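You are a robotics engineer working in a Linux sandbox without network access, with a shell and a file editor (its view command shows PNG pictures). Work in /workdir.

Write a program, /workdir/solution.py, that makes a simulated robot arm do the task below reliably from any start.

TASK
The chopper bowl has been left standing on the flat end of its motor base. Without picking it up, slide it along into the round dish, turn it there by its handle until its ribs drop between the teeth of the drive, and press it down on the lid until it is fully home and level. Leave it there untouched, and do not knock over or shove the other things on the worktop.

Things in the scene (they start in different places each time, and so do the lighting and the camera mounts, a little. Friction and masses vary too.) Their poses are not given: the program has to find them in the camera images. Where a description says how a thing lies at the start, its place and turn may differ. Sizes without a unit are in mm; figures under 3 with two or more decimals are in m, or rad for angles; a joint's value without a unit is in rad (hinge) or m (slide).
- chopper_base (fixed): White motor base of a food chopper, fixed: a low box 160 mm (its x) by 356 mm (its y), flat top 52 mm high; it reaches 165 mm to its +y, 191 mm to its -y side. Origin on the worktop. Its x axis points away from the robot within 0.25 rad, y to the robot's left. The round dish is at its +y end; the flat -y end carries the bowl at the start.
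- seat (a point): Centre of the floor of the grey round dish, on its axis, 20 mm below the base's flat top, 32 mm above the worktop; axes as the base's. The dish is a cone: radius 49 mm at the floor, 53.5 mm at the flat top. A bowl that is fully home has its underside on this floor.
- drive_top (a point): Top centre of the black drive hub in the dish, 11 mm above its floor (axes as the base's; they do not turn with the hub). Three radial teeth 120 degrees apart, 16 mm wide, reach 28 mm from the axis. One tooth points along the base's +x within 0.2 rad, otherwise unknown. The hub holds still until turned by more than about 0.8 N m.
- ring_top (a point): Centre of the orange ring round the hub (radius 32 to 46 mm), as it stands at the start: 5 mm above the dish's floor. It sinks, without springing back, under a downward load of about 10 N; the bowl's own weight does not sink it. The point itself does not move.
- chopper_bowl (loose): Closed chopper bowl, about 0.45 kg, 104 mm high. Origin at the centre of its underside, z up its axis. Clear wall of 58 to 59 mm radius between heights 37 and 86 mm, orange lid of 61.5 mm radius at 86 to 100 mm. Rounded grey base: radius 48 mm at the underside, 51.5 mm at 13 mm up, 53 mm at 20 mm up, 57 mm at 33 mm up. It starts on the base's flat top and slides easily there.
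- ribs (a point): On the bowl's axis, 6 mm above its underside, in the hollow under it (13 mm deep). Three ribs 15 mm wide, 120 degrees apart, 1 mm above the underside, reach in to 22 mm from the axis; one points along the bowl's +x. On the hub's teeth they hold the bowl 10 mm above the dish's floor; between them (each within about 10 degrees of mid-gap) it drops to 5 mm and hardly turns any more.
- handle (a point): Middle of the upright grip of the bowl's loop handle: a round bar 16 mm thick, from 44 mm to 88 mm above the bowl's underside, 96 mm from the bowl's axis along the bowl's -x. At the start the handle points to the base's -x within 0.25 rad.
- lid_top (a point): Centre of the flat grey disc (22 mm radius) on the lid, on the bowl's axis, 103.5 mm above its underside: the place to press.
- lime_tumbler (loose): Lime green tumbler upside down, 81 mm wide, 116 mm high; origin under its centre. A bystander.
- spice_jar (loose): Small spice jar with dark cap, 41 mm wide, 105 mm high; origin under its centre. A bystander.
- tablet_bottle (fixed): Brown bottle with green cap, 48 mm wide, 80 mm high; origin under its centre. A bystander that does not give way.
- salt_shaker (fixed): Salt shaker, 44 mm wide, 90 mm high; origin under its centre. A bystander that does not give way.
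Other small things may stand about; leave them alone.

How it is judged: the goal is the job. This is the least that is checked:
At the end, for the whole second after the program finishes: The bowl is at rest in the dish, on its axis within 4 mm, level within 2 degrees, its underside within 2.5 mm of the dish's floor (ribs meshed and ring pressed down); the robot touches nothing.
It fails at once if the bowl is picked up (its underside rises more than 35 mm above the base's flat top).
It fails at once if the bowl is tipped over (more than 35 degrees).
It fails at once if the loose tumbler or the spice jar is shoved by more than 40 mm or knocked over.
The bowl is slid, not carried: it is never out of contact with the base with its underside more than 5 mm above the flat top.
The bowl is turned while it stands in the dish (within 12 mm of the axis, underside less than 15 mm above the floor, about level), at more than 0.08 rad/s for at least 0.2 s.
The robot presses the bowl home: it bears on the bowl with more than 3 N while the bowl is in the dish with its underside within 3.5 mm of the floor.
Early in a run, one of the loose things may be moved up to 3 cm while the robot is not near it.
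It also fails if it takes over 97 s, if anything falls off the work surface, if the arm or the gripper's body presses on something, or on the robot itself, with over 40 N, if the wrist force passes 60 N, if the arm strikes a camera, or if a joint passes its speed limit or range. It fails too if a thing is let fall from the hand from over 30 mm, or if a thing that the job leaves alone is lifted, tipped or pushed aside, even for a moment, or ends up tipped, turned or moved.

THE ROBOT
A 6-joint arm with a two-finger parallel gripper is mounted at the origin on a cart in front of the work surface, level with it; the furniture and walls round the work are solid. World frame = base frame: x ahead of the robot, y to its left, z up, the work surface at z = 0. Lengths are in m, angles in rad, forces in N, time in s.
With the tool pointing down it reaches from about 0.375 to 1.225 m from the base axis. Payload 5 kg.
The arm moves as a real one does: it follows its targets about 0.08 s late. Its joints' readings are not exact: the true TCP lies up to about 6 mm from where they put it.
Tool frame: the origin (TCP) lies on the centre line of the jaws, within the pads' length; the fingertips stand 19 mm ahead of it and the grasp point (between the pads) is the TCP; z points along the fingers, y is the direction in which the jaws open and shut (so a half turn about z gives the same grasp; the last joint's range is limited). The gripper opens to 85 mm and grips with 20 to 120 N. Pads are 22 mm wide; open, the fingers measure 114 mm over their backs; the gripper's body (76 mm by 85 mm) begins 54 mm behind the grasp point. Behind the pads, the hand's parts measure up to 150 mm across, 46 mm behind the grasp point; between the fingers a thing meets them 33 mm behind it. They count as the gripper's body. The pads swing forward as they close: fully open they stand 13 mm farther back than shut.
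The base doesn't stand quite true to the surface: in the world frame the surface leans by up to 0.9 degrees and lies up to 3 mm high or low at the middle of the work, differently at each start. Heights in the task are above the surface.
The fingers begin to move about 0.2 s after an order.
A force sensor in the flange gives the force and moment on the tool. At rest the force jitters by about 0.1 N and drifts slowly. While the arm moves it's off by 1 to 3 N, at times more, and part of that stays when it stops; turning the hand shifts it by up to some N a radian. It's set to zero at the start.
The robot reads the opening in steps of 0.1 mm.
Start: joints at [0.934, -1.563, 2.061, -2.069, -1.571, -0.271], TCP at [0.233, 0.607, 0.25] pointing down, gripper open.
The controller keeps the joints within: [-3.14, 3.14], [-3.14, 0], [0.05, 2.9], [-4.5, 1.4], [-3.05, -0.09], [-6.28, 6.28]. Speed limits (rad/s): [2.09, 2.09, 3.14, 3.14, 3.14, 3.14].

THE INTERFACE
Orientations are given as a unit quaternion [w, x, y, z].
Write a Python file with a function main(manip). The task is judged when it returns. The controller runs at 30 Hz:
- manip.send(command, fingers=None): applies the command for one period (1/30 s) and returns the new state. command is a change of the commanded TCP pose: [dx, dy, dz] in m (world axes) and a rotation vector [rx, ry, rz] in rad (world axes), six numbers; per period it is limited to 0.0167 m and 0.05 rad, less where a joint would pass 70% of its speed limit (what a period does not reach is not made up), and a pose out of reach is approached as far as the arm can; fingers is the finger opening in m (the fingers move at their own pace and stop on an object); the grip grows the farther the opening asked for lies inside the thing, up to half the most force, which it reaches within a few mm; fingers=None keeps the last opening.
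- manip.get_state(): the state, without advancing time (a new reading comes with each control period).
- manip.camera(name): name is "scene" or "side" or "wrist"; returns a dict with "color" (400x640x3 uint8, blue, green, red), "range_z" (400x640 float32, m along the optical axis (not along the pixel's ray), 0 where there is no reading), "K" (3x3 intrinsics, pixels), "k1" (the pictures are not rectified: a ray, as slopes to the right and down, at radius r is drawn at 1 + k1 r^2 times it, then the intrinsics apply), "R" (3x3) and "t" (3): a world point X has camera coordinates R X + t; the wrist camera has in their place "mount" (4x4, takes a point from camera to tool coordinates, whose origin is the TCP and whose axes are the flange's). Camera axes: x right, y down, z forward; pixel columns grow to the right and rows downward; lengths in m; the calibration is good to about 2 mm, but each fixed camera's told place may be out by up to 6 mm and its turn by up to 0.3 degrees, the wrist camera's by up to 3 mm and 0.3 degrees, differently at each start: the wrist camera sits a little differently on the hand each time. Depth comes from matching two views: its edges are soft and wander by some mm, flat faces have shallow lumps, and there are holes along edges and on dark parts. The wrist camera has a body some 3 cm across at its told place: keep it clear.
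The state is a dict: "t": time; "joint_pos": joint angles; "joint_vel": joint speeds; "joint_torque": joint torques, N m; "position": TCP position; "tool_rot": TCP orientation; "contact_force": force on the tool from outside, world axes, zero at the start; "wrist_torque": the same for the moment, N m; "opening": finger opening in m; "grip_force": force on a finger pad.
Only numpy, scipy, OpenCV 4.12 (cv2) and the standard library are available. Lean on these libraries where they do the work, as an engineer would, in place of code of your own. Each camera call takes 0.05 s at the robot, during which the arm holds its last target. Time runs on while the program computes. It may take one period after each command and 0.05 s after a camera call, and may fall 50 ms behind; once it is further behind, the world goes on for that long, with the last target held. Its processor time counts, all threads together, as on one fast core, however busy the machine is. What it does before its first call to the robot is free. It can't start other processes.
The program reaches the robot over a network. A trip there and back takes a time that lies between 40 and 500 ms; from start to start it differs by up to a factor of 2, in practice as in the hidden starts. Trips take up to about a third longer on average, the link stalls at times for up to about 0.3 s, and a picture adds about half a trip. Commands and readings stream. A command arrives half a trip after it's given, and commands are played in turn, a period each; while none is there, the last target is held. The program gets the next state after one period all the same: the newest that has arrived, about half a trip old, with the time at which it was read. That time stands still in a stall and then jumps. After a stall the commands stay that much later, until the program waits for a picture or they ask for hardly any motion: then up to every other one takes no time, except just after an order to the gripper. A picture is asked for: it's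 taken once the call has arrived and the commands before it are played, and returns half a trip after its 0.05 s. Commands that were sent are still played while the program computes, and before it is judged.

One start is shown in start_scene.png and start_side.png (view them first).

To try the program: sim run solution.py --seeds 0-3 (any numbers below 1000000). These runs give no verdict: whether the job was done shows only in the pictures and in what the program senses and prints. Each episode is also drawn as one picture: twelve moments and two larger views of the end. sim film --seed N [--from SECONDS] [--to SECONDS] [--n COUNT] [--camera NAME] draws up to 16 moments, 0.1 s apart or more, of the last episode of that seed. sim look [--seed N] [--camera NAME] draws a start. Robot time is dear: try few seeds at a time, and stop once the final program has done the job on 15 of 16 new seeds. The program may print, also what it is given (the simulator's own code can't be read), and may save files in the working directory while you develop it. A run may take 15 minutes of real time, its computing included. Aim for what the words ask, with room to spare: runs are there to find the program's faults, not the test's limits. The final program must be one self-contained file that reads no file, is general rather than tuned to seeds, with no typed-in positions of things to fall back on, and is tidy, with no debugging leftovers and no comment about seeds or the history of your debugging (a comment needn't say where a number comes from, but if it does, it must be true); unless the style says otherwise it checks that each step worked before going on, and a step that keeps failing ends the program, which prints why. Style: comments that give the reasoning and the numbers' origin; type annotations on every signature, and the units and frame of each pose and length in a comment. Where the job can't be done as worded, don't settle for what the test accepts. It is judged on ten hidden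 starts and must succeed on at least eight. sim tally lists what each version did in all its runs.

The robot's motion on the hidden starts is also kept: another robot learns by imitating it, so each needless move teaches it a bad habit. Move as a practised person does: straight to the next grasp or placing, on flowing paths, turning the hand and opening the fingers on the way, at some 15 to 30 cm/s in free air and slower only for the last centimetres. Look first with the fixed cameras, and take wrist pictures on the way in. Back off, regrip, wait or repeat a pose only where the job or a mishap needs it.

View /workdir/start_scene.png

View /workdir/start_side.png

```bash
cd /workdir; ls -la; sim --help; sim run --help; sim look --help; sim film --help; python3 -V; nproc
```

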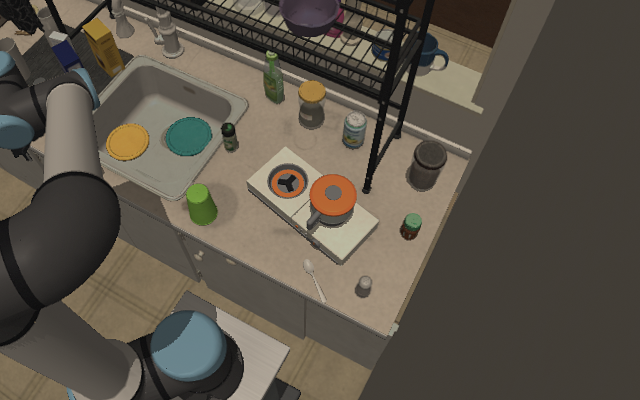

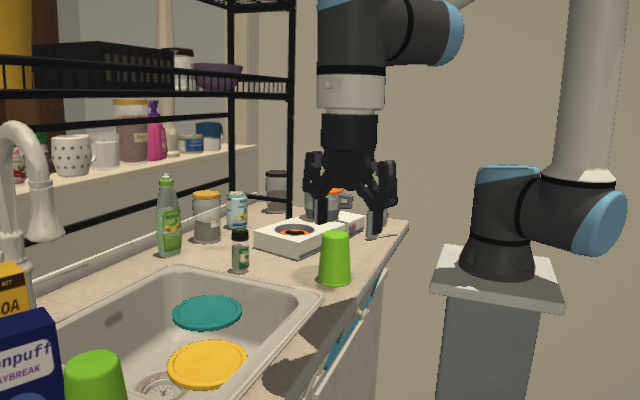

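```text
total 616
drwxr-xr-x  3 agent agent   4096 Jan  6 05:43 .
drwxr-xr-x 23 root  root    4096 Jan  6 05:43 ..
drwxr-xr-x  2 agent agent   4096 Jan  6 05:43 pics
-rw-r--r--  1 agent agent 323774 Jan  1  1970 start_scene.png
-rw-r--r--  1 agent agent 288002 Jan  1  1970 start_side.png
usage: sim [-h] {run,look,film,tally} ...

positional arguments:
  {run,look,film,tally}

options:
  -h, --help            show this help message and exit
usage: sim run [-h] [--seeds SEEDS] [--film] program

positional arguments:
  program

options:
  -h, --help     show this help message and exit
  --seeds SEEDS
  --film
usage: sim look [-h] [--seed SEED] [--camera CAMERA]

options:
  -h, --help       show this help message and exit
  --seed SEED
  --camera CAMERA
usage: sim film [-h] [--seed SEED] [--from START] [--to STOP] [--n N]
                [--camera CAMERA]

options:
  -h, --help       show this help message and exit
  --seed SEED
  --from START
  --to STOP
  --n N
  --camera CAMERA
Python 3.13.15
4
```

```bash
cd /workdir; mkdir -p dev; cat > dev/probe0.py <<'E'
import numpy as np, pickle, time, os
def main(manip):
    s=manip.get_state()
    d={'s':s}
    for n in ('scene','side','wrist'):
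        d[n]=manip.camera(n); print(n, manip.get_state()['t'])
    for i in range(15): s=manip.send([0]*6); print(round(s['t'],3),end=' ')
    k=len([f for f in os.listdir('/workdir/dev') if f.startswith('p0_')])
    pickle.dump(d,open(f'/workdir/dev/p0_{k}.pkl','wb'))
    print(k,s)
    for n in ('scene','side','wrist'): print(n,{a:b for a,b in d[n].items() if a not in('color','range_z')})
E
sim run dev/probe0.py --seeds 0; ls pics dev; sim look --seed 1;  sim look --seed 2; sim look --seed 3 --camera wrist
```

```text
seed 0: ran (3.47 s)
  peaks (forces smoothed over 0.04 s; joint_speed as a share of its limit): {'wrist_N': 0.04, 'joint_speed': 0.0}
  printed:
    scene 0.35
    side 0.8167
    wrist 1.3583
    1.375 1.392 1.425 1.458 1.492 1.542 1.592 1.625 1.658 1.692 1.708 1.725 1.758 1.808 1.858 0 {'t': 1.8583, 'joint_pos': array([ 0.93400008, -1.56329597,  2.06119684, -2.06879886, -1.57080011,
           -0.27100281]), 'joint_vel': array([ 0.00110176, -0.00195216, -0.00125433, -0.0014028 , -0.00218235,
           -0.00280659]), 'joint_torque': array([-1.60403718e-02, -4.29518857e+01, -4.11694720e+01, -4.09831290e+00,
            9.64575740e-03,  3.64950010e-04]), 'position': array([0.23251519, 0.60701072, 0.25034545]), 'tool_rot': array([-1.47568252e-05,  8.23920611e-01,  5.66705236e-01,  4.86826542e-05]), 'contact_force': array([-0.14864012, -0.2441747 , -0.07686129]), 'wrist_torque': array([ 0.00241196, -0.0051528 ,  0.00627035]), 'grip_force': 0.0, 'opening': 0.085344}
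    scene {'K': array([[547.49201765,   0.        , 309.37320877],
           [  0.        , 547.49201765, 193.56155651],
           [  0.        ,   0.        ,   1.        ]]), 'k1': -0.15707782958030006, 'R': array([[ 0.43533696, -0.89989316, -0.02596203],
           [-0.79892793, -0.37287957, -0.47188451],
           [ 0.41496494,  0.22617056, -0.88127804]]), 't': array([-0.22690848,  0.42958353,  1.33448357])}
    side {'K': array([[444.17334197,   0.        , 315.94020306],
           [  0.        , 444.17334197, 197.57157054],
           [  0.        ,   0.        ,   1.        ]]), 'k1': -0.07502558203274211, 'R': array([[-0.9390472 , -0.34337191, -0.01691381],
           [-0.06788806,  0.2334392 , -0.96999863],
           [ 0.33701863, -0.90972626, -0.24252128]]), 't': array([0.45707652, 0.14975891, 1.17791832])}
    wrist {'K': array([[301.66685895,   0.        , 320.0644987 ],
           [  0.        , 301.66685895, 205.21614523],
           [  0.        ,   0.        ,   1.        ]]), 'k1': 0.015458518646939723, 'mount': array([[ 1.40580313e-03, -9.57390505e-01, -2.88793083e-01,
             7.37858976e-02],
           [ 9.99998921e-01,  1.22260289e-03,  8.14746710e-04,
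            -1.95679166e-02],
           [-4.26951507e-04, -2.88793916e-01,  9.57391190e-01,
            -1.23303841e-01],
           [ 0.00000000e+00,  0.00000000e+00,  0.00000000e+00,
             1.00000000e+00]])}
seed 0 drawn, picture: /workdir/pics/film_1_0.png
1 run
dev:
p0_0.pkl
probe0.py

pics:
film_1_0.png
picture: /workdir/pics/look_1.png
picture: /workdir/pics/look_2.png
picture: /workdir/pics/look_3.png
```

View /workdir/pics/film_1_0.png

View /workdir/pics/look_1.png

View /workdir/pics/look_2.png

View /workdir/pics/look_3.png

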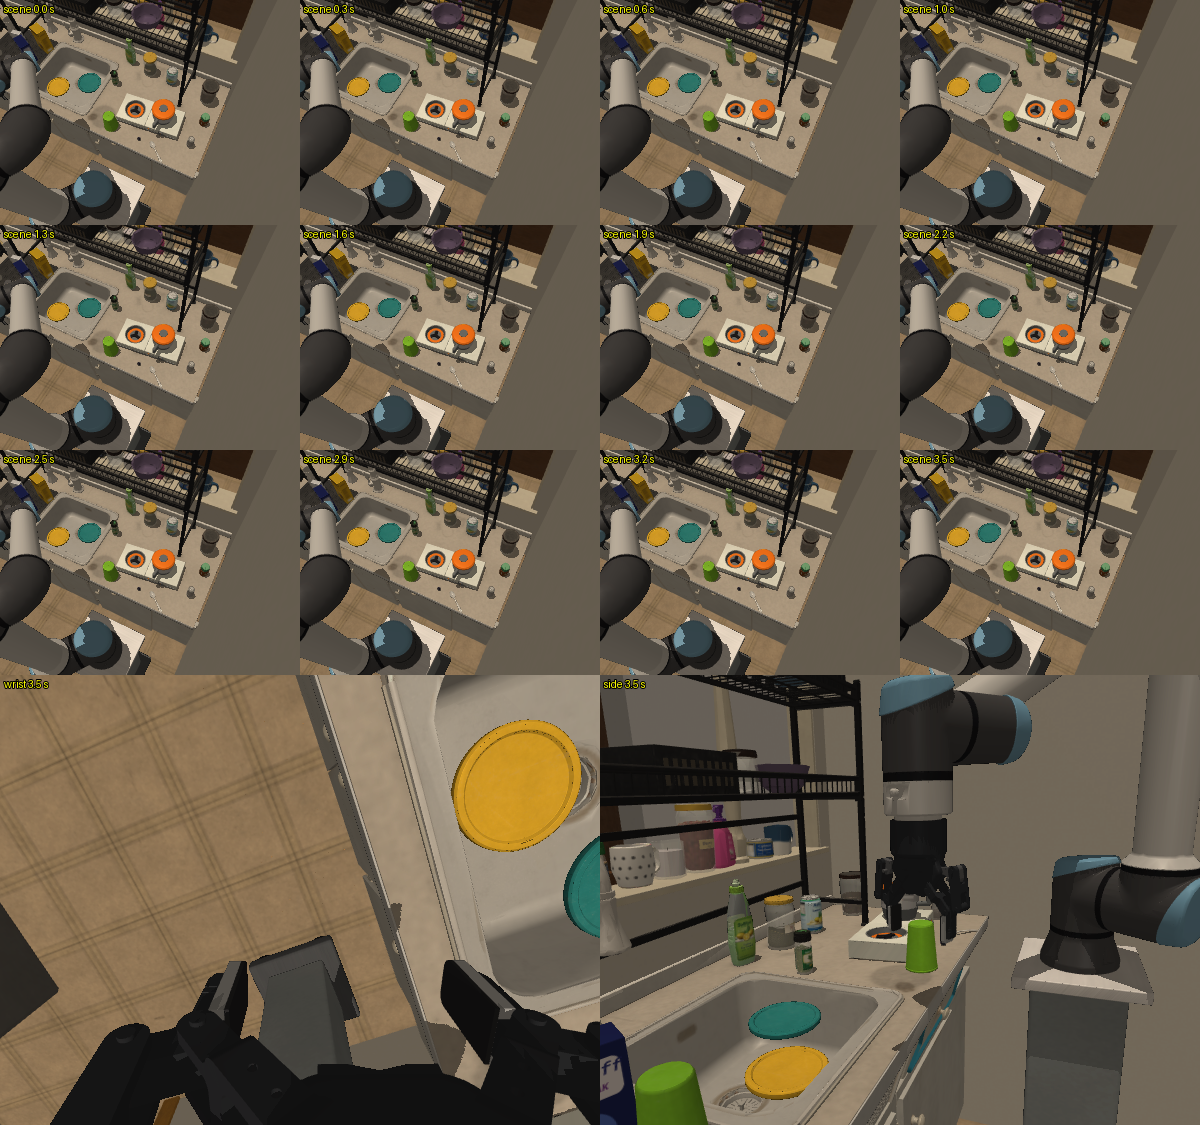

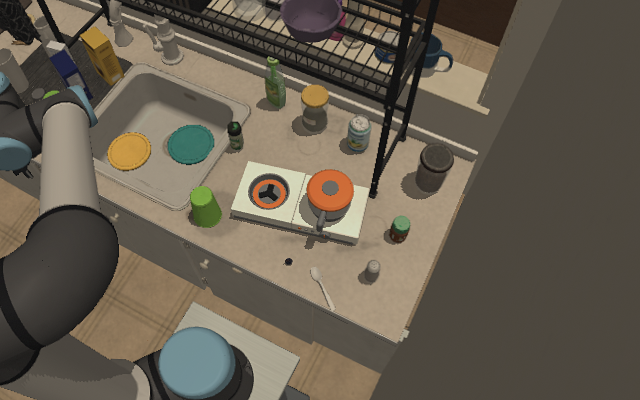

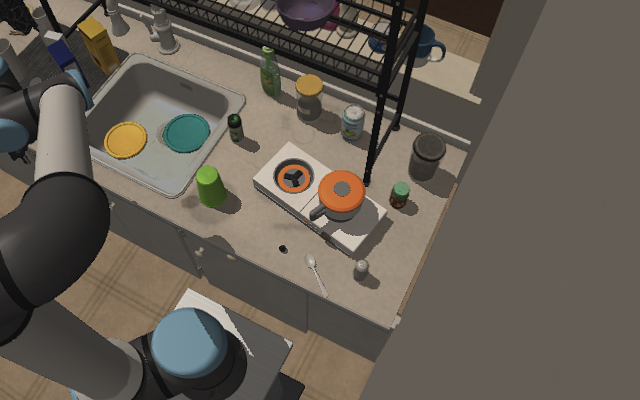

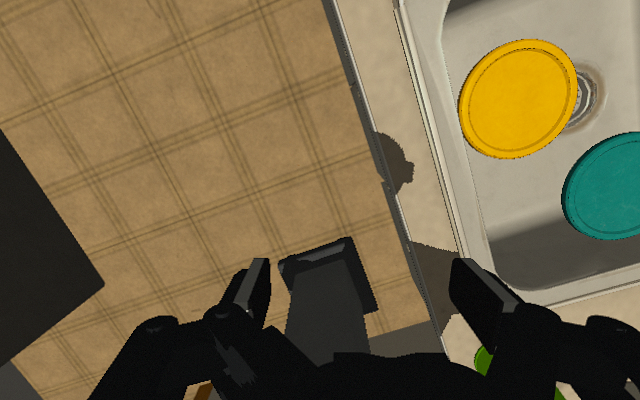

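```bash
cd /workdir; cat > dev/util.py <<'E'
import numpy as np, cv2, pickle
from scipy.spatial.transform import Rotation as Ro
def rays(c):
    v,u=np.mgrid[:400,:640]; K=c['K']
    d=np.stack([(u-K[0,2])/K[0,0],(v-K[1,2])/K[1,1]],-1); p=d.copy()
    for _ in range(12): p=d/(1+c['k1']*(p**2).sum(-1,keepdims=True))
    return np.dstack([p,np.ones((400,640))])
def cloud(c):
    return (rays(c)*c['range_z'][...,None]-c['t'])@c['R']
E
cat > dev/a.py <<'E'
from util import *
d=pickle.load(open('p0_0.pkl','rb'))
ims=[]
for n in('scene','side'):
    c=d[n];P=cloud(c);print(-c['R'].T@c['t'])
    ok=c['range_z']>0;P=P[ok];col=c['color'][ok];o=np.argsort(P[:,2]);P=P[o];col=col[o]
    im=np.zeros((450,600,3),np.uint8);h=np.zeros((450,600),np.uint8)
    r=((1.1-P[:,0])/.0025).astype(int);q=((.9-P[:,1])/.0025).astype(int);m=(r>=0)&(r<450)&(q>=0)&(q<600)&(P[:,2]>-.05)
    im[r[m],q[m]]=col[m];h[r[m],q[m]]=np.clip((P[m,2]+.05)/.8*255,0,255)
    h=cv2.applyColorMap(h,cv2.COLORMAP_TURBO)
    for x in np.arange(0,1.1,.1): cv2.putText(h,'%.1f'%x,(0,int((1.1-x)/.0025)),0,.35,(255,255,255))
    for y in np.arange(-.5,.9,.1): cv2.putText(h,'|%.1f'%y,(int((.9-y)/.0025),445),0,.35,(255,255,255))
    ims.append(np.hstack([im,h]))
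cv2.imwrite('v.png',np.vstack(ims))
c=d['scene'];P=cloud(c)
a=cv2.resize(c['color'][140:300,230:410],None,fx=4,fy=4,interpolation=cv2.INTER_CUBIC)
b=cv2.applyColorMap(np.clip((P[...,2]+.01)/.18*255,0,255).astype(np.uint8),cv2.COLORMAP_TURBO);b[c['range_z']==0]=0
b=cv2.resize(b[140:300,230:410],None,fx=4,fy=4,interpolation=0)
cv2.imwrite('w.png',np.hstack([a,b]))
E
cd dev; python3 a.py
```

View /workdir/dev/v.png

View /workdir/dev/w.png

```text
[-0.11177597 -0.34583136  1.37287387]
[0.04240285 1.19357086 0.43866711]
```

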